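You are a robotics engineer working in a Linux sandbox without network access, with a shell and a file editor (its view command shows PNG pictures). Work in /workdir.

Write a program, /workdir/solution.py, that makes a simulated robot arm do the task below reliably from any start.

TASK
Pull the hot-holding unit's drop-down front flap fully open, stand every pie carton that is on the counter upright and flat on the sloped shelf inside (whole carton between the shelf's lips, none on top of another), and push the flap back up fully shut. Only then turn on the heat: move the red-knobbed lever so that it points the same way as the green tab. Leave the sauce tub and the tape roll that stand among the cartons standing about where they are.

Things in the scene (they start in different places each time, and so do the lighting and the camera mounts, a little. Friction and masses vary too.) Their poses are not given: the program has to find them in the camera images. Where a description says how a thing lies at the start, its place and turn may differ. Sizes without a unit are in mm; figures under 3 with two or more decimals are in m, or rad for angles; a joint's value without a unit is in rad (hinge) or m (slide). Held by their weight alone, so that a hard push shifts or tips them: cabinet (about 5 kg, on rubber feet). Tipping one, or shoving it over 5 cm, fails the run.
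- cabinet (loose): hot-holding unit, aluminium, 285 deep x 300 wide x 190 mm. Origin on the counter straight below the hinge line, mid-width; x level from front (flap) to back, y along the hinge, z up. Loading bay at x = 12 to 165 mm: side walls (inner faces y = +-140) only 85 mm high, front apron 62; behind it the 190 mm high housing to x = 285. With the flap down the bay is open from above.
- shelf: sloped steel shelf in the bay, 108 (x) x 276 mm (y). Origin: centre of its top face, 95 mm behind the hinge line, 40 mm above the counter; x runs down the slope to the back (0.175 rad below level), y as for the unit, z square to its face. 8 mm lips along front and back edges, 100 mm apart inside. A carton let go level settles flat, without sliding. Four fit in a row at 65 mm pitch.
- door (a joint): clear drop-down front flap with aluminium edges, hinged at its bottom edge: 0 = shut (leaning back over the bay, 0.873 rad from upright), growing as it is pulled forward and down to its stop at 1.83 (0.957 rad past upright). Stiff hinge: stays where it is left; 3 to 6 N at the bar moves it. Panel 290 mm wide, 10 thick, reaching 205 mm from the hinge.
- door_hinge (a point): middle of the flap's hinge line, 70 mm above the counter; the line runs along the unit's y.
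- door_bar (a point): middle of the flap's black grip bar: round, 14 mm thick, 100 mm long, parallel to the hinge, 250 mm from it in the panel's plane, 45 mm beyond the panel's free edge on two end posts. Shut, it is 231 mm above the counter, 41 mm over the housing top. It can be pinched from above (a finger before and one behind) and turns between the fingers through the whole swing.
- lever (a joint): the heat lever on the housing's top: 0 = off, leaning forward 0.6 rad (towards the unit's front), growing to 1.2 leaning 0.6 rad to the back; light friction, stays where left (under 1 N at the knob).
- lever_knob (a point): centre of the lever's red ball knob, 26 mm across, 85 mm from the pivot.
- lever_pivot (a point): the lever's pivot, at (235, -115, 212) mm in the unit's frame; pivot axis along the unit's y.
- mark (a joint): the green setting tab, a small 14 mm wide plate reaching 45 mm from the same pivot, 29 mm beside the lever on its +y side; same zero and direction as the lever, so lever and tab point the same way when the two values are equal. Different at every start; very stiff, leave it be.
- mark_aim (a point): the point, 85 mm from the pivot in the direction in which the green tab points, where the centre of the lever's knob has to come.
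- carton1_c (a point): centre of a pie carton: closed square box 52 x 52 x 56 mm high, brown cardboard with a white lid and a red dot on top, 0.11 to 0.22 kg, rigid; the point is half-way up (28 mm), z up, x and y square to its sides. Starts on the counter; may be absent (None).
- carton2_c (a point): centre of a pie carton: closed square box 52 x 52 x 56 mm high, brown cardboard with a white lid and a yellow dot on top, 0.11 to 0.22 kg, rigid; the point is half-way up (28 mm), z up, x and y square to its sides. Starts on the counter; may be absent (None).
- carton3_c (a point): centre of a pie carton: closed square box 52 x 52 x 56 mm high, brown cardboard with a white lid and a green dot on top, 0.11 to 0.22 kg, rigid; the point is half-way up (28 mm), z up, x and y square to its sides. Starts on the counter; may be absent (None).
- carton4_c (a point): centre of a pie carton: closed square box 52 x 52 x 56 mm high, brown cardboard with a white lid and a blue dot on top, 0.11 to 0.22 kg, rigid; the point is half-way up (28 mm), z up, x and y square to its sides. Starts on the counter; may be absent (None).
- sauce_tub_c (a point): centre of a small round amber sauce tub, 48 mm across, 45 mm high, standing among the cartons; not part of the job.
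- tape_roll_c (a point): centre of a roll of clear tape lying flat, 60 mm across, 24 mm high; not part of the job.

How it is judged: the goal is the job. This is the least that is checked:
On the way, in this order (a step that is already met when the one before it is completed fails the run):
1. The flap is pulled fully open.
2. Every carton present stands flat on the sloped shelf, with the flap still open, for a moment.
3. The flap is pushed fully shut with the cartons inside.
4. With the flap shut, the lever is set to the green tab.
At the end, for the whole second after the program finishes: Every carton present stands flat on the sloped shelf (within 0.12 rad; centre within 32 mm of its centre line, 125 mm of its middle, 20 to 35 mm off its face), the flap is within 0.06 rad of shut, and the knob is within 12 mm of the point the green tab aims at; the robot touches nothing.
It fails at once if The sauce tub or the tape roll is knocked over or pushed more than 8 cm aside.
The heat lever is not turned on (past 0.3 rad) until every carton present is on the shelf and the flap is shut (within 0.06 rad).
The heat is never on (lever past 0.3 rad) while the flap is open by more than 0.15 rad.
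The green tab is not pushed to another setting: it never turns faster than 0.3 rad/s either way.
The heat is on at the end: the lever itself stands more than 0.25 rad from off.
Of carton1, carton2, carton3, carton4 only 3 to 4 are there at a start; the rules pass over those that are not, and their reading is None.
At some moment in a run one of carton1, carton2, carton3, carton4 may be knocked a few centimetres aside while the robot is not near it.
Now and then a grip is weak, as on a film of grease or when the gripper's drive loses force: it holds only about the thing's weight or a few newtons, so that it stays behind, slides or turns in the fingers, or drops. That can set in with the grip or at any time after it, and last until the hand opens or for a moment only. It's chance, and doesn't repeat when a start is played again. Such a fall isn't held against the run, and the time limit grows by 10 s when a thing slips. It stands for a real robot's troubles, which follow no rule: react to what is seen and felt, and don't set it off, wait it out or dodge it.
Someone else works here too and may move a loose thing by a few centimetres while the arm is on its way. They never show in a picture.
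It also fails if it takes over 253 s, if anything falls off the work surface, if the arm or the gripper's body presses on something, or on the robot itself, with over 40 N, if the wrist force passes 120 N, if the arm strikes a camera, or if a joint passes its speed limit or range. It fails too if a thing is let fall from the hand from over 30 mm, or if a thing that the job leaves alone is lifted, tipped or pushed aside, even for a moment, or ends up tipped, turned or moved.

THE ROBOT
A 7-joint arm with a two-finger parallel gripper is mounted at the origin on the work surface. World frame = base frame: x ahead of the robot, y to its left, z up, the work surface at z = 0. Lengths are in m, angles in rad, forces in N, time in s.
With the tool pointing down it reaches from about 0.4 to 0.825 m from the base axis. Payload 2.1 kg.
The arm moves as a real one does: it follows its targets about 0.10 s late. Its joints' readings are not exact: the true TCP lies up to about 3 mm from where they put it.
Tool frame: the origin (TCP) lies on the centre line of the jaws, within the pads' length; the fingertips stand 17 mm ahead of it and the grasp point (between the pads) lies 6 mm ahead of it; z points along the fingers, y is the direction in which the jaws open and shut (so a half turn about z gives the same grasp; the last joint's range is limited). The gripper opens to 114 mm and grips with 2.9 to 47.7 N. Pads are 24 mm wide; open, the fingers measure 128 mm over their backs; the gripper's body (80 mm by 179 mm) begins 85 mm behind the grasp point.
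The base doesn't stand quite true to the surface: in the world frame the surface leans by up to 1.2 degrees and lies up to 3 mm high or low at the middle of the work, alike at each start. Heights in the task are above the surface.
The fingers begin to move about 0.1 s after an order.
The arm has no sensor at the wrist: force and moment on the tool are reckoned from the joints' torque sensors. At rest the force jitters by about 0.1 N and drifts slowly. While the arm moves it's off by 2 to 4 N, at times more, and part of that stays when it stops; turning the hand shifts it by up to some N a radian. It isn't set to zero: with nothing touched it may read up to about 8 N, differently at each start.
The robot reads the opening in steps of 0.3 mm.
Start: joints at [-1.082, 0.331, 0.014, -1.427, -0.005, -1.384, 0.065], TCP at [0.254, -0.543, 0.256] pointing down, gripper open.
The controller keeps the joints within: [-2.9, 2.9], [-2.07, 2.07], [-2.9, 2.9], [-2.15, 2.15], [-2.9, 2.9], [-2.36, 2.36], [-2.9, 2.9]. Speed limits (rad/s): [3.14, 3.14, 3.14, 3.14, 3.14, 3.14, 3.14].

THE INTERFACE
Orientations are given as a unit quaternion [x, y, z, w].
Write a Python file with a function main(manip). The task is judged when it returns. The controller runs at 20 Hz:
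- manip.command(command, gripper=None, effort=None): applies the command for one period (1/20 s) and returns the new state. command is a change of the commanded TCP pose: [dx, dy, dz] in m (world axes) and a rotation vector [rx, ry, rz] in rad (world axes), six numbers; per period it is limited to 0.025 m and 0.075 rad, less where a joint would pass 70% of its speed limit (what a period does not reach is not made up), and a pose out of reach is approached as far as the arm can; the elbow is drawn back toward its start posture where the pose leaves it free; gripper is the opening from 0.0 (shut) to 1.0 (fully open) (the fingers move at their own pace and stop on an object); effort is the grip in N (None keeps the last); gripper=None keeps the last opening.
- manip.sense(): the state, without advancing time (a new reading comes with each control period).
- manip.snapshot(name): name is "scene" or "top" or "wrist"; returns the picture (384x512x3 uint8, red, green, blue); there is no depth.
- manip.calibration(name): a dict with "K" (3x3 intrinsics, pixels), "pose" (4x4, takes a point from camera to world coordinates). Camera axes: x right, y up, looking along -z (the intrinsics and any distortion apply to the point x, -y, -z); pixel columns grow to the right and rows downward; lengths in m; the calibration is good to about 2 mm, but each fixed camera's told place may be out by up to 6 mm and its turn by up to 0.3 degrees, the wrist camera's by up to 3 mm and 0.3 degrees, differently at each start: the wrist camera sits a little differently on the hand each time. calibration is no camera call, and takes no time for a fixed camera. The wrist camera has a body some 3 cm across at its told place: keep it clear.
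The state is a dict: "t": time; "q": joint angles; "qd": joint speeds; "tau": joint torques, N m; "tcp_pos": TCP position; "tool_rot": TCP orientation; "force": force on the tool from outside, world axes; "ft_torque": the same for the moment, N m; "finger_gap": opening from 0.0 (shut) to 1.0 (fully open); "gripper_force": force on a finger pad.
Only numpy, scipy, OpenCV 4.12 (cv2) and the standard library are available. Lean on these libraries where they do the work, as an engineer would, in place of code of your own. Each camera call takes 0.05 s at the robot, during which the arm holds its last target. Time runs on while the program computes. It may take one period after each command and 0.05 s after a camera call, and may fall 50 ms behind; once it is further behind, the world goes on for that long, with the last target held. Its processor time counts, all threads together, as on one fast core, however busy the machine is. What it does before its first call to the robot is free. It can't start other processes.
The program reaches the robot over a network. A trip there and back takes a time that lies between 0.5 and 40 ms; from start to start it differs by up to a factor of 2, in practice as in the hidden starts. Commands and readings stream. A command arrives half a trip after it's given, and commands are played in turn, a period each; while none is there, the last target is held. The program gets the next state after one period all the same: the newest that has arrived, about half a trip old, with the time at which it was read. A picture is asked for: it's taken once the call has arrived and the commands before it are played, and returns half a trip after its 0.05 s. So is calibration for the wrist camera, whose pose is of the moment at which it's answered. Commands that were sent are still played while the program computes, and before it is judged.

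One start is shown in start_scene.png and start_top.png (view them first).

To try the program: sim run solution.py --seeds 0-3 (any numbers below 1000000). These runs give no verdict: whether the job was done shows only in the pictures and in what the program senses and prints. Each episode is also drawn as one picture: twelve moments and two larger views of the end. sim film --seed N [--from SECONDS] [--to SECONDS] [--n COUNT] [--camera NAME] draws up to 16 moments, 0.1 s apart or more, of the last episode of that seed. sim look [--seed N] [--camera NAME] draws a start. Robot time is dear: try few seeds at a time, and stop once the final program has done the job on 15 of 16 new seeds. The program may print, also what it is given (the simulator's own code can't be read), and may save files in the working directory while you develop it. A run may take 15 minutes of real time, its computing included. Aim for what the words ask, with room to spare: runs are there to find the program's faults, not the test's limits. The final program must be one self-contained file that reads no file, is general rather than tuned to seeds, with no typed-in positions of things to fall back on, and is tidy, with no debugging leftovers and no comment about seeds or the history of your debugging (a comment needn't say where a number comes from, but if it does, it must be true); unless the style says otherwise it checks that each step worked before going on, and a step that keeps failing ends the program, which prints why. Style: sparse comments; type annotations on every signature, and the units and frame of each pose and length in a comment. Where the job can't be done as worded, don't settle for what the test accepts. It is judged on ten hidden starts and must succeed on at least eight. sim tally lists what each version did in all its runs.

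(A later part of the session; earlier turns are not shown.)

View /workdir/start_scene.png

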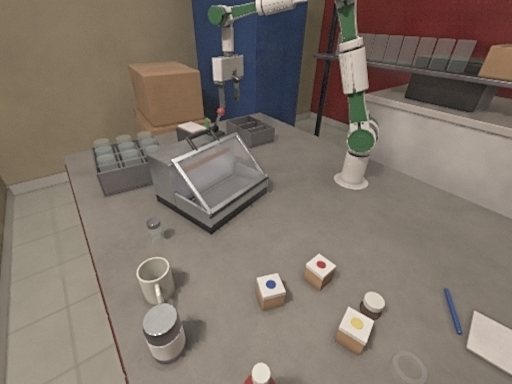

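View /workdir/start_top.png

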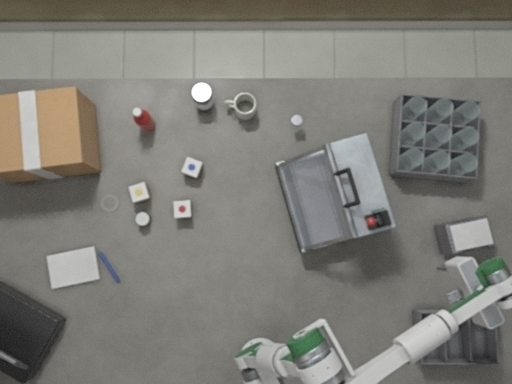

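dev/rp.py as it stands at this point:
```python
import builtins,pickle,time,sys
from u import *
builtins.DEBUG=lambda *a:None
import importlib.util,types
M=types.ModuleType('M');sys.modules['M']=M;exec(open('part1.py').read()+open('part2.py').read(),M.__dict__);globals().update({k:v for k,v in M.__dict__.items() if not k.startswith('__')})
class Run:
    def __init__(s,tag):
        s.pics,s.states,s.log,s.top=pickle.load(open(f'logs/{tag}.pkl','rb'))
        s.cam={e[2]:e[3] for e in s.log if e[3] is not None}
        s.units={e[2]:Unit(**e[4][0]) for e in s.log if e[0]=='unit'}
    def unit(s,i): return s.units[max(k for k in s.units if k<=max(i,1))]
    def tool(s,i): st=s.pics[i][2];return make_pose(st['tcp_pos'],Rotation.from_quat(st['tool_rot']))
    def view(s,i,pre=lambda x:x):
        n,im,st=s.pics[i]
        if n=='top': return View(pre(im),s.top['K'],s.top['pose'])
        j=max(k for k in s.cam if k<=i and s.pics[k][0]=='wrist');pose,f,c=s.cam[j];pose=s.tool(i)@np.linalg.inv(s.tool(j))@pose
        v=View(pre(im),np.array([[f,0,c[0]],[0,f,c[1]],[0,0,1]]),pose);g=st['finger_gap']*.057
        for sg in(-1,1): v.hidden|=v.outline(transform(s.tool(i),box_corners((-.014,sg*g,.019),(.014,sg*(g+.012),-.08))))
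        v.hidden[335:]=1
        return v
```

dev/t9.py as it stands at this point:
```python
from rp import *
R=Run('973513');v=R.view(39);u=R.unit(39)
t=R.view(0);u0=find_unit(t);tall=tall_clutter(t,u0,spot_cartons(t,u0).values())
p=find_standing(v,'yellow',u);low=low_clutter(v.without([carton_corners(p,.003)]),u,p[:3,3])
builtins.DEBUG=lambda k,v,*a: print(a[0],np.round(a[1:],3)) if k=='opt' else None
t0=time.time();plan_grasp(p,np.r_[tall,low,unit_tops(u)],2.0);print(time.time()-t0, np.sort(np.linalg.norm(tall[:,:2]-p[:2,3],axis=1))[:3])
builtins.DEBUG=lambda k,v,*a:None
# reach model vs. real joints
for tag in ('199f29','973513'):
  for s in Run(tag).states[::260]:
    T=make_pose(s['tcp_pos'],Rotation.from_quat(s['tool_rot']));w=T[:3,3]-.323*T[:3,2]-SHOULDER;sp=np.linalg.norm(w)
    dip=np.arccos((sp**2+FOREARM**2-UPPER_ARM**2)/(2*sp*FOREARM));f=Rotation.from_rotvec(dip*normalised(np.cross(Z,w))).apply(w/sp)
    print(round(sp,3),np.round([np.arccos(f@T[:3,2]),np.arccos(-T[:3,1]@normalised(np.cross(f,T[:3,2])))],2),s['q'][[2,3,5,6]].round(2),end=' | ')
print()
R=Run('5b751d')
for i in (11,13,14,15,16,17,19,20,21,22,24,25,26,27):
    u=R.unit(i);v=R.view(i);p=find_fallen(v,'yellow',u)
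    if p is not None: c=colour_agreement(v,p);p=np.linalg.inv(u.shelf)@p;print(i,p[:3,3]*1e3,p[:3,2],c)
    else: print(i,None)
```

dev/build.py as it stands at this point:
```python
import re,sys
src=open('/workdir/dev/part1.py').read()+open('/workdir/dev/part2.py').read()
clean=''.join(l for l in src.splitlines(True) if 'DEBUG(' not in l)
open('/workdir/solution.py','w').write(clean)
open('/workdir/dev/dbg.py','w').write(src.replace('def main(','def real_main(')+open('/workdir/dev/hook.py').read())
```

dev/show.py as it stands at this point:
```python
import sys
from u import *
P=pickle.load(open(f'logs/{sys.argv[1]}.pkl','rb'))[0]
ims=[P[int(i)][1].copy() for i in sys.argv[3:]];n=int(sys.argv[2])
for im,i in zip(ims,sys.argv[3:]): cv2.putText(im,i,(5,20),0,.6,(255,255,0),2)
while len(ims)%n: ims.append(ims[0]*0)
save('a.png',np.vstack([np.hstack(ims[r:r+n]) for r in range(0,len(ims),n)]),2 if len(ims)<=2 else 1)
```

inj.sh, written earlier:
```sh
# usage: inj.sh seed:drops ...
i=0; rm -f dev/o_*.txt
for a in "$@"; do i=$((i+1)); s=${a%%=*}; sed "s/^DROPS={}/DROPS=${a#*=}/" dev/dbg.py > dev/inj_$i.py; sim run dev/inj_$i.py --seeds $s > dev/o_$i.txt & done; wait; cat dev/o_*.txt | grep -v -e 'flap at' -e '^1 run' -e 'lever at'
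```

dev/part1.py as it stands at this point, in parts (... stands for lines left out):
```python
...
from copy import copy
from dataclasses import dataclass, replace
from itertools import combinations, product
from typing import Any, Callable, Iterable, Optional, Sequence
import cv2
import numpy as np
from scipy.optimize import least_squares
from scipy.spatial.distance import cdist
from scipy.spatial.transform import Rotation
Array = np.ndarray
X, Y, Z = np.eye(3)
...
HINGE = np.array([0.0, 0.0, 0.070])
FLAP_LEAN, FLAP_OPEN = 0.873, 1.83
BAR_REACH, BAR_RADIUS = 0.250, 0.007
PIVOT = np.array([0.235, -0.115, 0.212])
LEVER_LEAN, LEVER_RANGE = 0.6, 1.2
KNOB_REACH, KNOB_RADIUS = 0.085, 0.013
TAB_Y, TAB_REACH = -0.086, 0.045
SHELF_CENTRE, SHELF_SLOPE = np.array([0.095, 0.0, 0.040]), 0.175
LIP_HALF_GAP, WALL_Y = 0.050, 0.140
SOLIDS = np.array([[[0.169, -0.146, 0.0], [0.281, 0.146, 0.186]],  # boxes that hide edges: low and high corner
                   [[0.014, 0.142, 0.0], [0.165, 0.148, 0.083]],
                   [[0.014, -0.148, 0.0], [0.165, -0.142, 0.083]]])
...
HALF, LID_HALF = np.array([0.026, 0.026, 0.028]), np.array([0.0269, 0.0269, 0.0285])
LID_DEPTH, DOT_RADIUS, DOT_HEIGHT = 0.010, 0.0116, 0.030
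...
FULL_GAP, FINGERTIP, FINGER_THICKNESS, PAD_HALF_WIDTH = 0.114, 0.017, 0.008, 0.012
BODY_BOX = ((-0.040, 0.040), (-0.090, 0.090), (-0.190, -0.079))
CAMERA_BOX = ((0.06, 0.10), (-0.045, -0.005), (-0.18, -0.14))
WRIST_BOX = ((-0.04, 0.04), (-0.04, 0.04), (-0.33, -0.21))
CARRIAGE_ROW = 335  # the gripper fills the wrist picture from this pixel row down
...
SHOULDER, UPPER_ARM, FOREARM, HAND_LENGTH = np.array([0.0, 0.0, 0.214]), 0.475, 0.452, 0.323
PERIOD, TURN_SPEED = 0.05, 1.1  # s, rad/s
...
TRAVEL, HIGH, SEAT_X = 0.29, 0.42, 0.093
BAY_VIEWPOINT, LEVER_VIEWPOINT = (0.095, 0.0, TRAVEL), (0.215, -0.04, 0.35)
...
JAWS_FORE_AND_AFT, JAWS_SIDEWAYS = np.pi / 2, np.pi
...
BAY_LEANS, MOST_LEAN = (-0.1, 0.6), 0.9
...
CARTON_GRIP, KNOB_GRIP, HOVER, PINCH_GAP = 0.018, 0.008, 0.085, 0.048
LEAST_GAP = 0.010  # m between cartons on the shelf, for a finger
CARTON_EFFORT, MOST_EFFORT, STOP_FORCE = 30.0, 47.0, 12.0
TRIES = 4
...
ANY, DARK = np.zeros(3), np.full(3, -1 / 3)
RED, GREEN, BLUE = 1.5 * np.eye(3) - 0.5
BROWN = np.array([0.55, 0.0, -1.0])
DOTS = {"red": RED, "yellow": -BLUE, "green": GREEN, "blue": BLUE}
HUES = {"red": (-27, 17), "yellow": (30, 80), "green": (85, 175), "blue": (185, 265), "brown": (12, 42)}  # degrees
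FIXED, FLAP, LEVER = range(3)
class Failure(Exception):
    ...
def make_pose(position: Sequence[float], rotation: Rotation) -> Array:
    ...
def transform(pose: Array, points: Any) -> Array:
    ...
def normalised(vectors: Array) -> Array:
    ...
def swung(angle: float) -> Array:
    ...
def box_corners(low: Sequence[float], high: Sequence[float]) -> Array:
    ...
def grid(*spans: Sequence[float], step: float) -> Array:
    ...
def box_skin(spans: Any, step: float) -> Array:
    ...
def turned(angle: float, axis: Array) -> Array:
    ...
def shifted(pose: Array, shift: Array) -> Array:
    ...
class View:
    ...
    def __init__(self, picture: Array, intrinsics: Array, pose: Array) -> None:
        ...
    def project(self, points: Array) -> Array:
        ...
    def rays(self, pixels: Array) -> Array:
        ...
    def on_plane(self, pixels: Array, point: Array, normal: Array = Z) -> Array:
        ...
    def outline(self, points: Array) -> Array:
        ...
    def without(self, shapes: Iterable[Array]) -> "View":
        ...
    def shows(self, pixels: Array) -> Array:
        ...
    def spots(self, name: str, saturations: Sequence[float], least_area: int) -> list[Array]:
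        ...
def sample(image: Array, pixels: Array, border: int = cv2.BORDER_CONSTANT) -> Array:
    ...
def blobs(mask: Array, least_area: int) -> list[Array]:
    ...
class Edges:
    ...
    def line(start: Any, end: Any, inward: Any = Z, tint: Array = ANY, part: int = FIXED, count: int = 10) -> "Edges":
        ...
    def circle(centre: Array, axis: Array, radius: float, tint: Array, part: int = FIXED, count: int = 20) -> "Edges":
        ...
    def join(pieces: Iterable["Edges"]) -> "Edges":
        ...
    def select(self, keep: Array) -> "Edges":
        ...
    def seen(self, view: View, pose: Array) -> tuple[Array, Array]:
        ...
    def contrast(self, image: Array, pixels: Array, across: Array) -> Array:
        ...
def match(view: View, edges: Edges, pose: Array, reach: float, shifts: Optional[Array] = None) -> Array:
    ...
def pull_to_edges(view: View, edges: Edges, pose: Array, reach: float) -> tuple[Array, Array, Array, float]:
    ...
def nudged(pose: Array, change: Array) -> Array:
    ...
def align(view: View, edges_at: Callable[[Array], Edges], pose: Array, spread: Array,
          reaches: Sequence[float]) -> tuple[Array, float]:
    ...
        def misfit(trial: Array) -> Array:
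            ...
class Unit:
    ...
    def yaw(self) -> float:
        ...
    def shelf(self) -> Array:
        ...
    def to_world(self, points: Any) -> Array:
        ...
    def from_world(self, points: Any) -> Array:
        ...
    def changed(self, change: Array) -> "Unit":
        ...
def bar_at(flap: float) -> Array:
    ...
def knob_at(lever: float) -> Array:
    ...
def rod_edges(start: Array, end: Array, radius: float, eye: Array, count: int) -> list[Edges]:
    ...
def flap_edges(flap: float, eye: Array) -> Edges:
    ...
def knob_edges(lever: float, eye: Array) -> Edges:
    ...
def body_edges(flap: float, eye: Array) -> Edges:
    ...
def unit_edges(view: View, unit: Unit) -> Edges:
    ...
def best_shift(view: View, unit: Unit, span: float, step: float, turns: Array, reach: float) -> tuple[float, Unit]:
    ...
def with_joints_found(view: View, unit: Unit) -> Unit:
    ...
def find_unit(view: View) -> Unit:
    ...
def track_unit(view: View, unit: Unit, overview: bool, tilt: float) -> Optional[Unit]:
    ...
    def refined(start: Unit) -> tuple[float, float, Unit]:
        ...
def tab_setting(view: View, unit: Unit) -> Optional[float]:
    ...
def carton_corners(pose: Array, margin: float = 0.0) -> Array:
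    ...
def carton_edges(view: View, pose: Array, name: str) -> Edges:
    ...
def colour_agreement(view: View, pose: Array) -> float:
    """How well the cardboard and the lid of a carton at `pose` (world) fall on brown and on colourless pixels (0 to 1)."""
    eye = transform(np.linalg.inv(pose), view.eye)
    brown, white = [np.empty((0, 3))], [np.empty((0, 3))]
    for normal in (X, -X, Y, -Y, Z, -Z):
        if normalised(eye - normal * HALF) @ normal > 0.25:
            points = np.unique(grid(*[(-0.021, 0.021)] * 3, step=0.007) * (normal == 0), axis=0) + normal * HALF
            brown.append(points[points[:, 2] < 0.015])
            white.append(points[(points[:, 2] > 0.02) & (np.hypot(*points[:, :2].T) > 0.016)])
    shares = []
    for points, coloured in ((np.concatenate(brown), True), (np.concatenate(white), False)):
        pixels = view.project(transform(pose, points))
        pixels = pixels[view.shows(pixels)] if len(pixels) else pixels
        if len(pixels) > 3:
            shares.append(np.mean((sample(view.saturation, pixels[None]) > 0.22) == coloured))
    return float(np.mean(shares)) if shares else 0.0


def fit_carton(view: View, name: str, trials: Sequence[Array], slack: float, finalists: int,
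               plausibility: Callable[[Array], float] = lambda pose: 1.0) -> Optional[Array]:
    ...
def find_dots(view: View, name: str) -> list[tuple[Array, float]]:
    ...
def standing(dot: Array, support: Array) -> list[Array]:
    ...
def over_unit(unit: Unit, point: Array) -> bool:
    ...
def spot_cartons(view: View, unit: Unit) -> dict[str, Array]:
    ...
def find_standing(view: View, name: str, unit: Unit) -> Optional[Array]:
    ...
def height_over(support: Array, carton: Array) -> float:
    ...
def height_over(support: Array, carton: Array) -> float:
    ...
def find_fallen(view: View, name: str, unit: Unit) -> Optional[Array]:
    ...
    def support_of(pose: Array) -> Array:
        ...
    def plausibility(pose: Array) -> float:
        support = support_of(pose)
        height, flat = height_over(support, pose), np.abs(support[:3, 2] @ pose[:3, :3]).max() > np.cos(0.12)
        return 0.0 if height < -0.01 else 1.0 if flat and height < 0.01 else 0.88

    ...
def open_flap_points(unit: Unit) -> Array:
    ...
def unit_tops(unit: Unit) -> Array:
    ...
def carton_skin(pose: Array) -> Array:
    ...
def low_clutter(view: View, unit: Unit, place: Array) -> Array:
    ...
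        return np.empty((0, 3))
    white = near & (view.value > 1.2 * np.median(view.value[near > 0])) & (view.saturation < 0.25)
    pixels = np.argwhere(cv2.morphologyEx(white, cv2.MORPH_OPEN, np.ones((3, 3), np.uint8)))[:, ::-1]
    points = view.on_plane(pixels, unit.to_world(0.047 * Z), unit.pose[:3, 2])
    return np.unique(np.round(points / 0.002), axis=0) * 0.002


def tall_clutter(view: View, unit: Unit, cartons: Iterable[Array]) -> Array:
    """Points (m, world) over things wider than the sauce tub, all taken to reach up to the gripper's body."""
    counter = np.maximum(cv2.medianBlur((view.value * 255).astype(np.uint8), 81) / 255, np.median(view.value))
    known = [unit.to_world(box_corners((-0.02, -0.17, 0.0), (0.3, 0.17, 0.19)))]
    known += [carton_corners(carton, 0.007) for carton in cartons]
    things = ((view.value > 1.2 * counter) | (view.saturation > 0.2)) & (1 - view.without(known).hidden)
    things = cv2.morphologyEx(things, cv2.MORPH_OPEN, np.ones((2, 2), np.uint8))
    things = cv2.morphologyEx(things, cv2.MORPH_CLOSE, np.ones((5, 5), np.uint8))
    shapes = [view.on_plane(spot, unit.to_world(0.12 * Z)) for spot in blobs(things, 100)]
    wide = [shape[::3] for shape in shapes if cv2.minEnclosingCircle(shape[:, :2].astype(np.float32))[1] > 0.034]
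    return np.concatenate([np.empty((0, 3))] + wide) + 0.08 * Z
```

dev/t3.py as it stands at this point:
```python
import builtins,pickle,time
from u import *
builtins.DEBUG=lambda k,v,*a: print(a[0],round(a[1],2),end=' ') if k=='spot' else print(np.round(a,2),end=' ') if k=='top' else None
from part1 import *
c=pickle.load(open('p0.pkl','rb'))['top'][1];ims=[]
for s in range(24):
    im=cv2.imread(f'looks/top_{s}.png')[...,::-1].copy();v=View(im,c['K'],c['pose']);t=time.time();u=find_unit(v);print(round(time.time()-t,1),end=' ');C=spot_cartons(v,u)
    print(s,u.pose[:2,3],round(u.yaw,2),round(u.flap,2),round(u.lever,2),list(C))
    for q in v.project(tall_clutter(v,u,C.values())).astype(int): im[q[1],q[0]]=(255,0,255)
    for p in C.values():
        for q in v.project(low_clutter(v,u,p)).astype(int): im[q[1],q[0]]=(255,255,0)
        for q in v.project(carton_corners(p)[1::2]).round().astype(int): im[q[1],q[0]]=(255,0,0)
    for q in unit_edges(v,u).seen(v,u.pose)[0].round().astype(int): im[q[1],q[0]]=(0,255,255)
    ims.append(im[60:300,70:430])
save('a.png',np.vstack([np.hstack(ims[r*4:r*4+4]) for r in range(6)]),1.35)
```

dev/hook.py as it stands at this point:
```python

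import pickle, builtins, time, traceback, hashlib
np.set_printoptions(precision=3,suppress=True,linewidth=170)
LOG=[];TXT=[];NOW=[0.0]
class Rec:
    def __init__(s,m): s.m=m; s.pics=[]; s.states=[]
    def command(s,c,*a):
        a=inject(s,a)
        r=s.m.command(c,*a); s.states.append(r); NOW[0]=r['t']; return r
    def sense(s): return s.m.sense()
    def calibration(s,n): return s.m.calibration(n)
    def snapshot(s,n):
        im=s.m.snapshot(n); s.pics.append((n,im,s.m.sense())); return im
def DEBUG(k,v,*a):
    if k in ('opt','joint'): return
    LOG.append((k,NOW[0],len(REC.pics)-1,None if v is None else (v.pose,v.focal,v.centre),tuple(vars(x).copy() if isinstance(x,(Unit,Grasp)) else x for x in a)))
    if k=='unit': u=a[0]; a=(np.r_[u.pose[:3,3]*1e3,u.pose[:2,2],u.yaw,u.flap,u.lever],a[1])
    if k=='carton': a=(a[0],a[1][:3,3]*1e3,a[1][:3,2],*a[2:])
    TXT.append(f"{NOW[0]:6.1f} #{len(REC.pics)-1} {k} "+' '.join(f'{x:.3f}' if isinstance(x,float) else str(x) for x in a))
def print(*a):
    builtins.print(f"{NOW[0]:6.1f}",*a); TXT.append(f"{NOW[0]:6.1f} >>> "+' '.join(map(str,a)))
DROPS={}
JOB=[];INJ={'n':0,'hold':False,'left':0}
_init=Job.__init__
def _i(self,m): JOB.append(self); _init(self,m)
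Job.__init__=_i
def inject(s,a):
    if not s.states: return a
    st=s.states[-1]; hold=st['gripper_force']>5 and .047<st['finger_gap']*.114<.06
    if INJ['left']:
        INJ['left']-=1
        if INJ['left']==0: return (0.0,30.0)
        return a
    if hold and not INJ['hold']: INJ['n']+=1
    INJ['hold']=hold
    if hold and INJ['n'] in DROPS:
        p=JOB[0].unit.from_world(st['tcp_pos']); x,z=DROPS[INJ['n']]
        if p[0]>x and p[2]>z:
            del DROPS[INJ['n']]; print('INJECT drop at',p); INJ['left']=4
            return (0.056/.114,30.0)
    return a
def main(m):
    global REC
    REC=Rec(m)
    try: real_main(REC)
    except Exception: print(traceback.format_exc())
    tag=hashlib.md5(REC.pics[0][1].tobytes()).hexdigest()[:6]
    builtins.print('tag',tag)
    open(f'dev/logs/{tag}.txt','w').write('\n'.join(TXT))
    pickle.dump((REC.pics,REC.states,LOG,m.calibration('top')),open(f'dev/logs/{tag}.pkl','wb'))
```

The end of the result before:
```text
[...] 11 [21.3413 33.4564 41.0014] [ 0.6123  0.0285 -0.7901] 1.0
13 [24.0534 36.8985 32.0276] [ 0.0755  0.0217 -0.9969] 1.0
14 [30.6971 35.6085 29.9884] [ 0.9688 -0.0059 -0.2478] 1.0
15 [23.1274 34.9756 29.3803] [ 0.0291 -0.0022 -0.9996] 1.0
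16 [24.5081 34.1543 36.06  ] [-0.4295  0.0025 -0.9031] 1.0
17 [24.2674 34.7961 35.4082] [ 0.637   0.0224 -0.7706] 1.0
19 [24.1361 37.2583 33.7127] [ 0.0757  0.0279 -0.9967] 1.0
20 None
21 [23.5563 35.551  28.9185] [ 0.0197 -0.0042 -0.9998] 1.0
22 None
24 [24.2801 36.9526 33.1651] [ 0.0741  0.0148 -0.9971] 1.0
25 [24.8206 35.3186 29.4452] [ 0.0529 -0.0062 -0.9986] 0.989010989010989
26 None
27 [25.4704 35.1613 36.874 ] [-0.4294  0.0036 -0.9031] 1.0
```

```bash
cd /workdir/dev; cat > t10.py <<'E'
from rp import *
R=Run('5b751d');u=R.unit(15);P=find_fallen(R.view(25),'yellow',u);ims=[]
last=[];builtins.DEBUG=lambda k,v,*a: last.append(a) if k=='carton' else None
for i in (11,14,17,20,22,26):
    v=R.view(i);last.clear();fit_carton(v,'yellow',[P],.003,1);p=last[-1][1];print(i,np.round(last[-1][2:],2),(np.linalg.inv(u.shelf)@p)[:3,2:].T);last.clear()
    c=v.project(p[:3,3]).astype(int);c=np.clip(c,80,[430,300])-80
    im=cv2.resize(R.pics[i][1][c[1]:c[1]+160,c[0]:c[0]+160],None,fx=3,fy=3,interpolation=cv2.INTER_CUBIC)
    E=carton_edges(v,p,'yellow');f=pull_to_edges(v,E,p,1.75)[0];px=E.seen(v,p)[0]
    for q,ok,sh in zip(px,f,v.shows(px)): cv2.circle(im,tuple(np.round((q-c)*3+1).astype(int)),2,(0,0,255) if not sh else (0,255,255) if ok else (255,0,255),-1)
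    ims.append(im)
    find_fallen(v,'yellow',u)
    for l in last: print('     ',np.round(l[2:],2),(np.linalg.inv(u.shelf)@l[1])[:3,2].round(2),[len(s) for s in v.spots('brown',(.25,.38),300)] if l is last[0] else '')
save('a.png',np.vstack([np.hstack(ims[r:r+3]) for r in range(0,len(ims),3)]))
E
OMP_NUM_THREADS=1 python3 t10.py
```

View /workdir/dev/a.png

```text
11 [0.85 0.44 0.5 ] [[ 0.0972  0.0213 -0.995 ]
 [ 0.0251  0.0368  0.0309]]
      [0.94 0.5  0.5 ] [ 0.09  0.04 -1.  ] [2214, 1887, 379, 995]
      [0.77 0.43 0.57] [ 1.   -0.01  0.06] 
      [0.77 0.46 0.48] [ 0.06 -0.99 -0.08] 
      [0.85 0.39 1.  ] [ 0.61  0.03 -0.79] 
      [0.9  0.38 0.57] [ 0.08  0.1  -0.99] 
      [0.74 0.46 0.5 ] [ 0.01 -1.    0.02] 
      [0.91 0.46 0.5 ] [ 0.09 -0.02 -1.  ] 
      [0.77 0.4  0.71] [ 0.19 -0.98 -0.04] 
14 [0.93 0.42 1.  ] [[ 0.0429 -0.0103 -0.999 ]
 [ 0.023   0.035   0.0298]]
      [0.85 0.47 1.  ] [ 0.97 -0.01 -0.25] [7466, 1545, 4753, 3334, 3814, 561, 4642, 3145]
      [0.92 0.42 1.  ] [ 0.04 -0.01 -1.  ] 
      [0.72 0.44 0.46] [ 1.   -0.01 -0.03] 
      [0.78 0.4  0.84] [ 0.98 -0.02  0.19] 
      [0.69 0.36 1.  ] [ 0.95 -0.02 -0.32] 
      [0.68 0.36 0.84] [ 0.93 -0.02  0.38] 
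      [0.84 0.47 1.  ] [ 0.97  0.04 -0.25] 
      [0.65 0.38 0.46] [ 1.    0.08 -0.03] 
17 [0.92 0.5  0.5 ] [[ 0.0961  0.0355 -0.9947]
 [ 0.0241  0.0365  0.0342]]
      [0.81 0.44 0.57] [ 1.   -0.01  0.06] [2248, 1933, 376, 830]
      [0.94 0.49 0.5 ] [ 0.09  0.04 -1.  ] 
      [0.75 0.47 0.49] [ 0.05 -1.   -0.07] 
      [0.85 0.39 1.  ] [ 0.64  0.02 -0.77] 
      [0.74 0.45 0.5 ] [ 0.02 -1.    0.01] 
      [0.92 0.43 0.5 ] [ 0.08  0.04 -1.  ] 
      [0.79 0.38 0.98] [ 0.59  0.05 -0.8 ] 
      [0.78 0.4  0.72] [ 0.17 -0.98 -0.04] 
20 [0.95 0.43 1.  ] [[ 0.0453 -0.019  -0.9988]
 [ 0.0251  0.0355  0.0283]]
      [0.71 0.39 0.5 ] [ 0.44 -0.01  0.9 ] [8707, 4297, 5076, 4407, 3996, 4837]
      [0.74 0.35 0.49] [-0.33  0.   -0.94] 
      [0.67 0.32 0.5 ] [-0.43 -0.01 -0.9 ] 
      [0.66 0.35 0.48] [ 0.03  0.01 -1.  ] 
      [0.56 0.35 0.46] [-0.04 -0.01 -1.  ] 
      [0.7  0.35 0.49] [-0.33 -0.   -0.95] 
      [0.59 0.32 0.5 ] [ 0.48 -0.02  0.88] 
      [0.68 0.38 0.48] [ 0.06 -0.01 -1.  ] 
22 [0.79 0.47 0.49] [[ 0.1026  0.0189 -0.9945]
 [ 0.0257  0.0378  0.031 ]]
      [0.8  0.48 0.49] [ 0.1   0.02 -1.  ] [2225, 1839, 388, 1014]
      [0.79 0.45 0.71] [1.   0.   0.07] 
      [0.75 0.49 0.49] [ 0.05 -1.   -0.07] 
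      [0.75 0.47 0.5 ] [ 0.02 -1.    0.02] 
      [0.79 0.37 1.  ] [ 0.61  0.01 -0.79] 
      [0.87 0.48 0.49] [ 0.1  -0.02 -0.99] 
      [0.88 0.41 0.5 ] [ 0.07  0.01 -1.  ] 
      [0.72 0.39 0.79] [ 0.19 -0.98 -0.06] 
26 [0.79 0.44 1.  ] [[ 0.0268 -0.     -0.9996]
 [ 0.0241  0.0355  0.029 ]]
      [0.72 0.33 0.5 ] [ 0.16 -0.01  0.99] [11930, 6838, 488]
      [0.76 0.34 0.5 ] [ 0.16 -0.01  0.99] 
      [0.66 0.45 0.49] [-0.04 -0.01 -1.  ] 
      [0.83 0.48 0.5 ] [-0.01 -0.03  1.  ] 
      [0.61 0.39 0.49] [-0.22  0.   -0.98] 
      [0.8  0.43 0.55] [0.98 0.03 0.17] 
      [0.68 0.39 0.99] [ 0.01  1.   -0.01] 
      [0.67 0.46 0.49] [-0.04  0.02 -1.  ]
```

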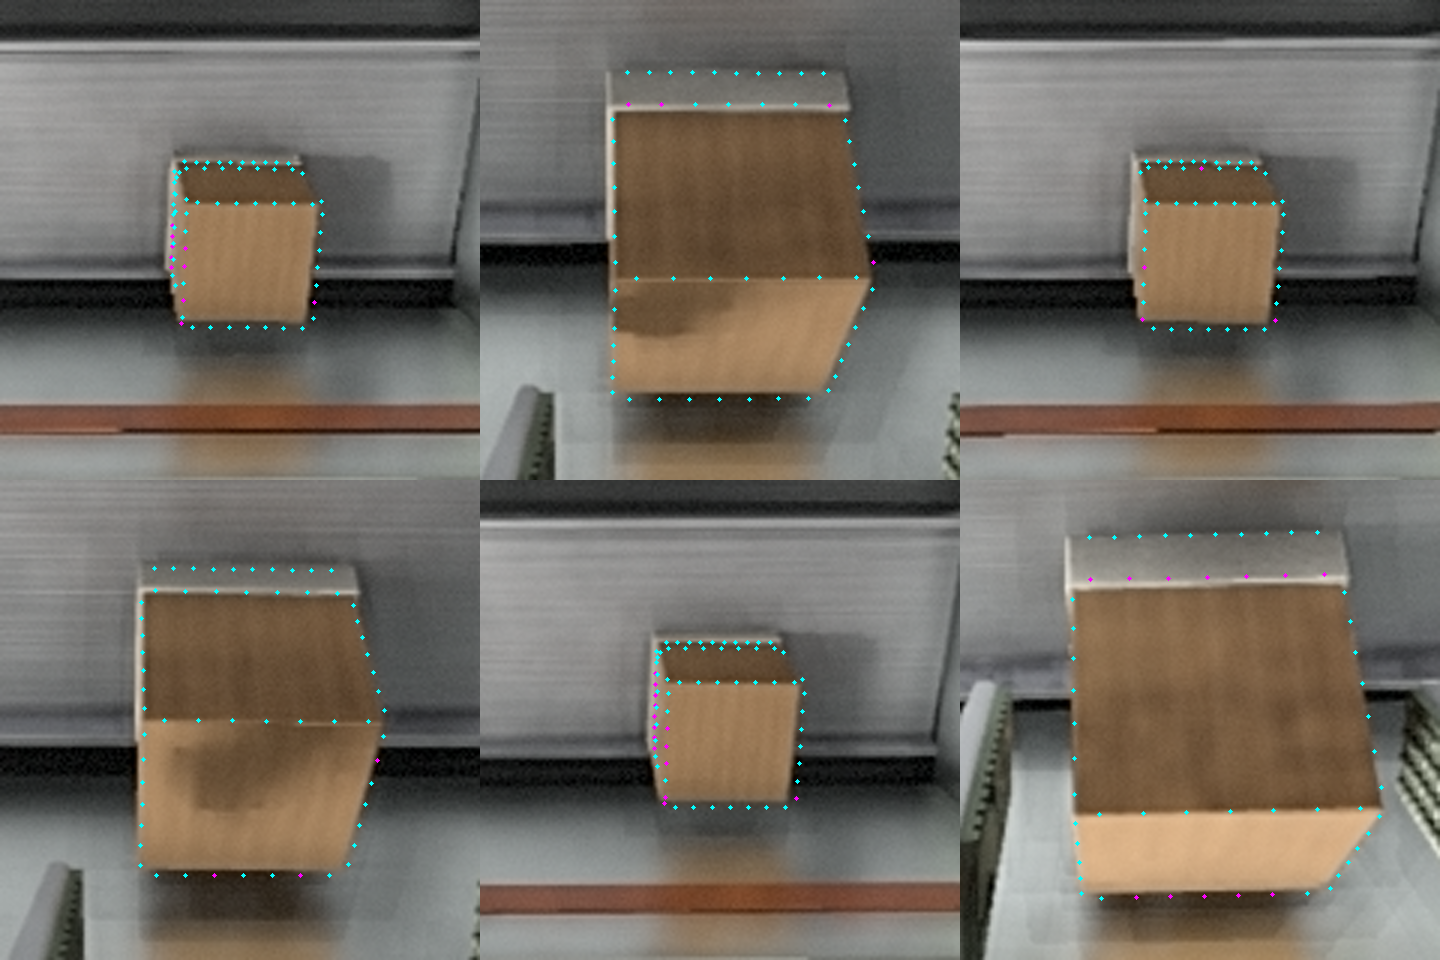

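```bash
cd /workdir/dev; python3 - <<'E'
s=open('part1.py').read()
s=s.replace('''        if normalised(eye - normal * HALF) @ normal > 0.25:
            points = np.unique(grid(*[(-0.021, 0.021)] * 3, step=0.007) * (normal == 0), axis=0) + normal * HALF
            brown.append(points[points[:, 2] < 0.015])
            white.append(points[(points[:, 2] > 0.02) & (np.hypot(*points[:, :2].T) > 0.016)])
''','''        if normalised(eye - normal * HALF) @ normal > 0.25:
            points = np.unique(grid(*[(-0.021, 0.021)] * 3, step=0.007) * (normal == 0), axis=0) + normal * HALF
            brown.append(points[points[:, 2] < 0.015])
            lid = points[(points[:, 2] > 0.02) & (np.hypot(*points[:, :2].T) > 0.016)]
            rim = view.project(transform(pose, [normal * HALF + depth * Z for depth in (HALF[2] - LID_DEPTH, HALF[2])]))
            if normal[2] or np.linalg.norm(rim[1] - rim[0]) > 6.5:  # colour bleeds over a narrower strip
                white.append(np.maximum(lid, [-1.0, -1.0, HALF[2] - LID_DEPTH / 2]))
''')
s=s.replace("1.0 if flat and height < 0.01 else 0.88","1.0 if flat and height < 0.01 else 0.85")
a=s.index('def tall_clutter')
s=s[:a]+'''def tall_clutter(view: View, unit: Unit, cartons: Iterable[Array]) -> Array:
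    """Points (m, world) over things larger than the sauce tub: jars and mugs (pale), bottles and boxes (coloured)."""
    counter = np.maximum(cv2.medianBlur((view.value * 255).astype(np.uint8), 81) / 255, np.median(view.value))
    known = [unit.to_world(box_corners((-0.02, -0.17, 0.0), (0.3, 0.17, 0.19)))]
    free = 1 - view.without(known + [carton_corners(carton, 0.007) for carton in cartons]).hidden
    tub_pixels = np.pi * (0.024 * view.focal / view.eye[2]) ** 2
    points = [np.empty((0, 3))]
    for things, size, height in ((view.value > 1.2 * counter, 1.6, 0.12), (view.saturation > 0.2, 1.1, 0.2)):
        for spot in blobs(cv2.morphologyEx(things & free, cv2.MORPH_OPEN, np.ones((3, 3), np.uint8)), int(size * tub_pixels)):
            points.append(view.on_plane(spot[::3], unit.to_world(0.11 * Z)) + (height - 0.11) * Z)
    return np.concatenate(points)
'''
open('part1.py','w').write(s)
s=open('t3.py').read().replace("for q in v.project(tall_clutter(v,u,C.values())).astype(int): im[q[1],q[0]]=(255,0,255)","T=tall_clutter(v,u,C.values());hi=T[:,2]>.15;T[:,2]=.11\n    for q,h in zip(v.project(T).round().astype(int).clip(0,[511,383]),hi): im[q[1],q[0]]=(255,0,255) if h else (0,255,0)").replace("        for q in v.project(low_clutter(v,u,p)).astype(int): im[q[1],q[0]]=(255,255,0)\n","").replace("im[60:300,70:430]","im[70:270,70:290]").replace("r*4:r*4+4]) for r in range(6)]),1.35","r*6:r*6+6]) for r in range(4)]),1.1")
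open('t3.py','w').write(s)
s=open('hook.py').read()
s=s.replace("DROPS={}","""DROPS={}
SKEW=DROPS.pop('skew',{})
_ns=next_slot
def next_slot(st,n):
    y,g=_ns(st,n); k=len(st)-1
    if k in SKEW and len(JOB[0].shelved)==k and sys._getframe(1).f_code.co_name=='shelf_seat': return y+SKEW[k],g
    return y,g""").replace("import pickle,","import sys, pickle,")
open('hook.py','w').write(s)
E
OMP_NUM_THREADS=1 python3 t9.py | tail -14; OMP_NUM_THREADS=1 python3 t3.py > /dev/null; python3 build.py; cd ..;  bash dev/inj.sh "12={3:(-0.2,0.2)}" "13={'skew':{0:0.035}}" "14={2:(-0.6,0.24)}" "8={1:(-0.27,0.25)}"
```

View /workdir/dev/a.png

```text
11 [25.2438 37.3277 30.2292] [ 0.0914  0.0352 -0.9952] 1.0
13 [24.0534 36.8985 32.0276] [ 0.0755  0.0217 -0.9969] 1.0
14 [30.6971 35.6085 29.9884] [ 0.9688 -0.0059 -0.2478] 1.0
15 [23.1274 34.9756 29.3803] [ 0.0291 -0.0022 -0.9996] 1.0
16 [24.5081 34.1543 36.06  ] [-0.4295  0.0025 -0.9031] 1.0
17 [24.5257 37.0271 32.9031] [ 0.0899  0.0396 -0.9952] 1.0
19 [24.1361 37.2583 33.7127] [ 0.0757  0.0279 -0.9967] 1.0
20 None
21 [23.5563 35.551  28.9185] [ 0.0197 -0.0042 -0.9998] 1.0
22 [26.1237 37.1999 30.0251] [ 0.1041 -0.0135 -0.9945] 0.989010989010989
24 [24.2801 36.9526 33.1651] [ 0.0741  0.0148 -0.9971] 1.0
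25 [24.8206 35.3186 29.4452] [ 0.0529 -0.0062 -0.9986] 0.989010989010989
26 [33.9735 36.7248 34.1465] [0.9849 0.0303 0.1705] 0.967032967032967
27 [25.4704 35.1613 36.874 ] [-0.4294  0.0036 -0.9031] 1.0
seed 12: ran (96.06 s, 6.92 s of it while the program computed)
  peaks (forces smoothed over 0.04 s; joint_speed as a share of its limit): {'wrist_N': 18.1, 'joint_speed': 0.32}; upsets: ['carton2 knocked at 14.1 s']
  printed:
      38.6 on the shelf: nothing
      44.3 a finger met something on the way down
      46.5 on the shelf: nothing
      52.1 a finger met something on the way down
      54.3 on the shelf: nothing
      60.1 a finger met something on the way down
      62.2 on the shelf: nothing
      68.1 a finger met something on the way down
      70.2 on the shelf: nothing
      76.1 a finger met something on the way down
      78.3 on the shelf: nothing
      84.1 a finger met something on the way down
      86.2 on the shelf: nothing
      91.9 a finger met something on the way down
      94.0 on the shelf: nothing
      94.0 stopped: the green carton could not be stood on the shelf
    tag 3e5f15
seed 12 drawn, picture: /workdir/pics/film_24_12.png
seed 13: ran (139.93 s, 5.33 s of it while the program computed)
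  peaks (forces smoothed over 0.04 s; joint_speed as a share of its limit): {'wrist_N': 20.84, 'joint_speed': 0.4}; upsets: ['carton1 was moved 32 mm at 22.7 s', 'carton1 knocked at 45.0 s']
  printed:
      39.0 on the shelf: yellow
      39.0 pushing the cartons on the shelf together
      50.4 on the shelf: yellow
      70.6 on the shelf: green, yellow
      91.9 on the shelf: green, red, yellow
     111.3 on the shelf: blue, green, red, yellow
     138.3 done
    tag f3bdb0
seed 13 drawn, picture: /workdir/pics/film_21_13.png
seed 14: ran (144.54 s, 5.8 s of it while the program computed)
  peaks (forces smoothed over 0.04 s; joint_speed as a share of its limit): {'wrist_N': 18.47, 'joint_speed': 0.4}; upsets: ['carton4 knocked at 49.3 s']
  printed:
      39.1 on the shelf: green
      49.6 INJECT drop at [-0.287  0.126  0.241]
      51.0 the red carton fell from the hand
      53.0 on the shelf: green
      62.1 the red carton has turned up in another place
      73.9 the red carton did not come up firmly in the hand
     118.5 the red carton is not where the grasp was planned
     125.8 the red carton is not where the grasp was planned
     143.1 stopped: the red carton could not be stood on the shelf
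    tag 8840eb
seed 14 drawn, picture: /workdir/pics/film_23_14.png
seed 8: ran (102.84 s, 4.91 s of it while the program computed)
  peaks (forces smoothed over 0.04 s; joint_speed as a share of its limit): {'wrist_N': 22.56, 'joint_speed': 0.71}; upsets: ['carton4 knocked at 14.5 s', 'carton1 was moved 16 mm at 21.7 s']
  printed:
      23.1 the red carton is not where the grasp was planned
      32.5 INJECT drop at [-0.258  0.046  0.3  ]
      33.9 the yellow carton fell from the hand
      36.2 on the shelf: nothing
      68.2 the yellow carton is not where the grasp was planned
      80.8 the yellow carton did not come up firmly in the hand
      86.5 the yellow carton is not where the grasp was planned
      91.5 the yellow carton is not where the grasp was planned
      96.3 the yellow carton is not where the grasp was planned
     101.4 the yellow carton is not where the grasp was planned
     101.4 stopped: the yellow carton could not be stood on the shelf
    tag 5b751d
seed 8 drawn, picture: /workdir/pics/film_22_8.png
```

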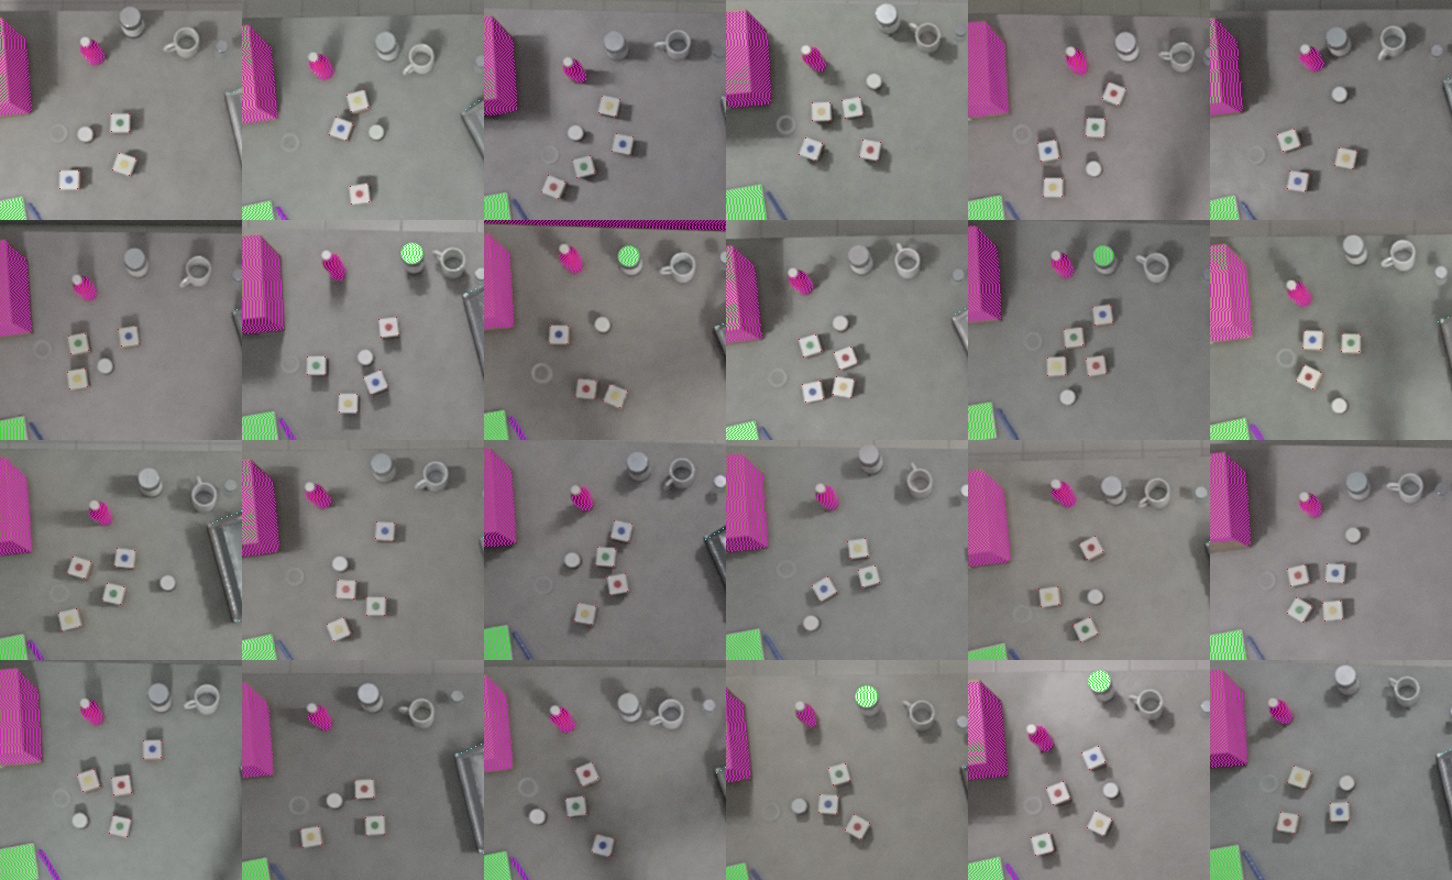

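```bash
cd /workdir/dev; grep -v -e ' spot ' -e drag logs/3e5f15.txt | sed 's/np.float64//g; s/array//g' | sed -n '4,34p' | cut -c1-150;  for t in 8840eb 5b751d; do echo == $t; awk '/INJECT/{f=1} f' logs/$t.txt | grep -v -e ' spot ' -e ' carton [a-z]* \[' -e drag -e joint -e ' unit ' | head -48| sed 's/np.float64//g; s/array//g' | cut -c1-140; done; python3 show.py 3e5f15 3 7 8 9 10 12 13
```

View /workdir/dev/a.png

```text
   4.4 >>> flap at 0.059 rad
  18.5 #2 unit [552.609 -36.74    4.338   0.      0.013  -1.299   1.847   0.152] [(0.77, 0.98), (0.77, 0.98), (0.77, 0.98), (0.77, 0.98), 0.98]
  18.5 >>> flap at 1.847 rad
  21.8 #4 carton red [566.946 385.911  23.052] [0.007 0.011 1.   ] 1.000 0.785 1.000
  21.8 #4 carton yellow [479.524 410.963  25.81 ] [0.006 0.02  1.   ] 1.000 0.898 1.000
  21.8 #4 carton blue [597.878 249.731  22.214] [0.008 0.01  1.   ] 0.972 0.677 1.000
  21.8 #4 carton green [489.792 280.016  22.382] [-0.003  0.016  1.   ] 0.985 0.690 1.000
  21.8 #4 grasp green Grasp(target=([0.49 , 0.28 , 0.04 , 1.367, 0.   , 0.   ]), gap=(0.078), merit=(0.980985679762896))
  23.7 #5 carton green [489.5   280.559  25.032] [0.009 0.027 1.   ] 0.986 0.628 1.000
  26.1 #6 carton green [489.489 280.807  25.588] [0.008 0.027 1.   ] 0.986 0.558 1.000
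  27.6 #7 carton green [489.345 280.947  43.672] [0.007 0.026 1.   ] 0.959 0.594 1.000
  27.6 #7 held (([ 0.53 , -0.098, 17.313]), ([ 0.027,  0.001, -1.   ])) 0.052 29.991
  27.6 #7 slot -0.100 0.014
  31.6 #8 carton green [ 481.832 -152.113  163.068] [-0.     0.004  1.   ] 0.890 0.642 1.000
  31.6 #8 held (([ 0.501,  0.032, 17.295]), ([ 0.031, -0.   , -1.   ])) 0.052 29.991
  31.6 #9 unit [552.076 -36.972   3.966   0.      0.013  -1.298   1.852   0.152] [(0.86, 0.98), (0.86, 0.98), 0.98]
  31.6 #9 slot -0.100 0.014
  35.0 #9 seat True [ 0.212 -0.084 -1.014]
  38.6 #10 unit [551.789 -37.045   3.625   0.      0.013  -1.299   1.874   0.152] [(0.68, 0.99), (0.68, 0.99), 0.99]
  38.6 #10 carton green [ 482.832 -160.605   72.243] [ 0.046 -0.143  0.989] 0.649 0.442 0.917
  38.6 #10 carton green [ 482.854 -160.427   72.56 ] [ 0.049 -0.143  0.988] 0.662 0.442 0.917
  38.6 #10 carton green [ 482.832 -160.605   72.243] [ 0.046 -0.143  0.989] 0.649 0.442 0.917
  38.6 #10 carton green [ 482.854 -160.427   72.56 ] [ 0.049 -0.143  0.988] 0.662 0.442 0.917
  38.6 #10 carton green [ 483.261 -159.849   75.294] [ 0.048 -0.122  0.991] 0.671 0.435 0.988
  38.6 #10 carton green [ 478.894 -159.938   82.644] [ 0.098 -0.165  0.981] 0.382 0.223 0.810
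  38.6 #10 carton green [ 465.416 -135.732   84.886] [-0.102  0.272  0.957] 0.388 0.215 0.929
  38.6 #10 carton green [ 465.564 -135.882   77.315] [-0.053  0.236  0.97 ] 0.439 0.272 0.929
  38.6 #10 carton green [ 470.822 -153.957   81.567] [ 0.007 -0.018  1.   ] 0.284 0.122 0.821
  38.6 #10 carton green [ 465.478 -134.383   88.724] [-0.084  0.267  0.96 ] 0.348 0.202 0.929
  38.6 #10 carton green [ 473.322 -146.131  104.342] [0.046 0.016 0.999] 0.318 0.139 0.786
  38.6 #10 carton green [ 474.924 -154.896   89.555] [0.035 0.027 0.999] 0.288 0.145 0.929
== 8840eb
  49.6 >>> INJECT drop at [-0.287  0.126  0.241]
  51.0 >>> the red carton fell from the hand
  53.0 #16 shelf green [ -5.165 -99.712  25.173] [0.022 0.001 1.   ] -0.008
  53.0 >>> on the shelf: green
  56.5 #17 trim [ 0.33  -2.417  0.03 ] [-0.001  0.    -0.005]
  58.1 #17 trim [-0.528  2.755 -0.03 ] [ 0.001 -0.     0.005]
  62.1 >>> the red carton has turned up in another place
  64.9 #22 grasp red Grasp(target=([0.562, 0.235, 0.042, 0.21 , 0.   , 0.   ]), gap=(0.078), merit=(-1.1124653173257708))
  72.2 #25 held False 0.052 29.898
  73.9 >>> the red carton did not come up firmly in the hand
  78.3 #27 grasp red Grasp(target=([ 0.558,  0.238,  0.058,  0.218, -0.2  ,  0.   ]), gap=(0.078), merit=(-1.0718025894156813))
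  85.5 #30 held (([-1.255,  1.019, 25.513]), ([ 0.983, -0.05 ,  0.175])) 0.052 29.691
  85.5 #30 down [ 0.494  0.22   0.05  -0.524 -0.176  0.   ] 0.003
  92.5 #30 seat True [-0.341  0.694 -2.949]
  98.3 #32 grasp red Grasp(target=([0.501, 0.219, 0.042, 1.076, 0.2  , 0.   ]), gap=(0.082), merit=(-1.0350688862035995))
 104.6 #35 held (([-0.544, -0.305, 17.338]), ([-0.021,  1.   ,  0.004])) 0.056 29.963
 104.6 #35 down [0.497 0.222 0.042 1.571 0.184 0.   ] 0.002
 110.8 #35 seat True [-0.06   0.426  4.322]
 114.8 #37 grasp red Grasp(target=([0.495, 0.237, 0.057, 1.56 , 0.6  , 0.   ]), gap=(0.082), merit=(-0.9940740618328331))
 118.5 >>> the red carton is not where the grasp was planned
 122.1 #40 grasp red Grasp(target=([0.495, 0.237, 0.054, 1.561, 0.6  , 0.   ]), gap=(0.082), merit=(-0.9953815694576436))
 125.8 >>> the red carton is not where the grasp was planned
 129.2 #43 grasp red Grasp(target=([0.497, 0.223, 0.044, 1.56 , 0.   , 0.   ]), gap=(0.082), merit=(-1.0186246514696076))
 135.1 #46 held (([-1.393,  0.001, 19.603]), ([-0.007,  1.   , -0.008])) 0.056 29.876
 135.1 #46 down [ 0.497  0.22   0.044  1.571 -0.002  0.   ] 0.029
 141.5 #46 seat True [-0.039  0.419 -3.403]
 143.1 >>> stopped: the red carton could not be stood on the shelf
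== 5b751d
  32.5 >>> INJECT drop at [-0.258  0.046  0.3  ]
  33.9 >>> the yellow carton fell from the hand
  36.2 #11 shelf yellow [25.012 26.584 32.078] [ 0.094  0.035 -0.995] -0.007
  36.2 >>> on the shelf: nothing
  38.2 #13 grasp yellow Grasp(target=([ 0.563, -0.219,  0.087, -1.14 , -0.8  ,  0.   ]), gap=(0.078), merit=(-1.1252886737450631))
  43.2 #13 trim [-0.104 -0.007  0.226] [-0.005 -0.007 -0.026]
  49.2 #16 held (([-3.313,  0.745, 22.788]), ([-0.819,  0.021,  0.573])) 0.052 29.856
  49.2 #16 down [ 0.434  0.217  0.042 -0.     0.61   0.   ] 0.028
  57.9 #16 seat True [-0.114 -0.26  -2.266]
  64.6 #18 grasp yellow Grasp(target=([0.426, 0.237, 0.054, 1.54 , 0.8  , 0.   ]), gap=(0.082), merit=(-1.0181232237991344))
  68.2 >>> the yellow carton is not where the grasp was planned
  72.5 #21 grasp yellow Grasp(target=([ 0.427,  0.212,  0.044,  1.577, -0.2  ,  0.   ]), gap=(0.082), merit=(-1.0367567332909922))
  79.0 #24 held (([-3.229, -0.906, 12.801]), ([ 0.018, -0.998, -0.065])) 0.056 29.717
  80.8 >>> the yellow carton did not come up firmly in the hand
  84.1 #26 grasp yellow Grasp(target=([ 0.424,  0.217,  0.058,  1.531, -0.2  ,  0.   ]), gap=(0.082), merit=(-1.0310544974917903))
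  86.5 >>> the yellow carton is not where the grasp was planned
  89.1 #29 grasp yellow Grasp(target=([ 0.424,  0.217,  0.06 ,  1.541, -0.2  ,  0.   ]), gap=(0.082), merit=(-1.0363415288551425))
  91.5 >>> the yellow carton is not where the grasp was planned
  94.0 #32 grasp yellow Grasp(target=([ 0.424,  0.217,  0.061,  1.547, -0.2  ,  0.   ]), gap=(0.082), merit=(-1.0403433627559224))
  96.3 >>> the yellow carton is not where the grasp was planned
  98.9 #35 grasp yellow Grasp(target=([ 0.424,  0.217,  0.059,  1.538, -0.2  ,  0.   ]), gap=(0.082), merit=(-1.03061194812473))
 101.4 >>> the yellow carton is not where the grasp was planned
 101.4 >>> stopped: the yellow carton could not be stood on the shelf
```

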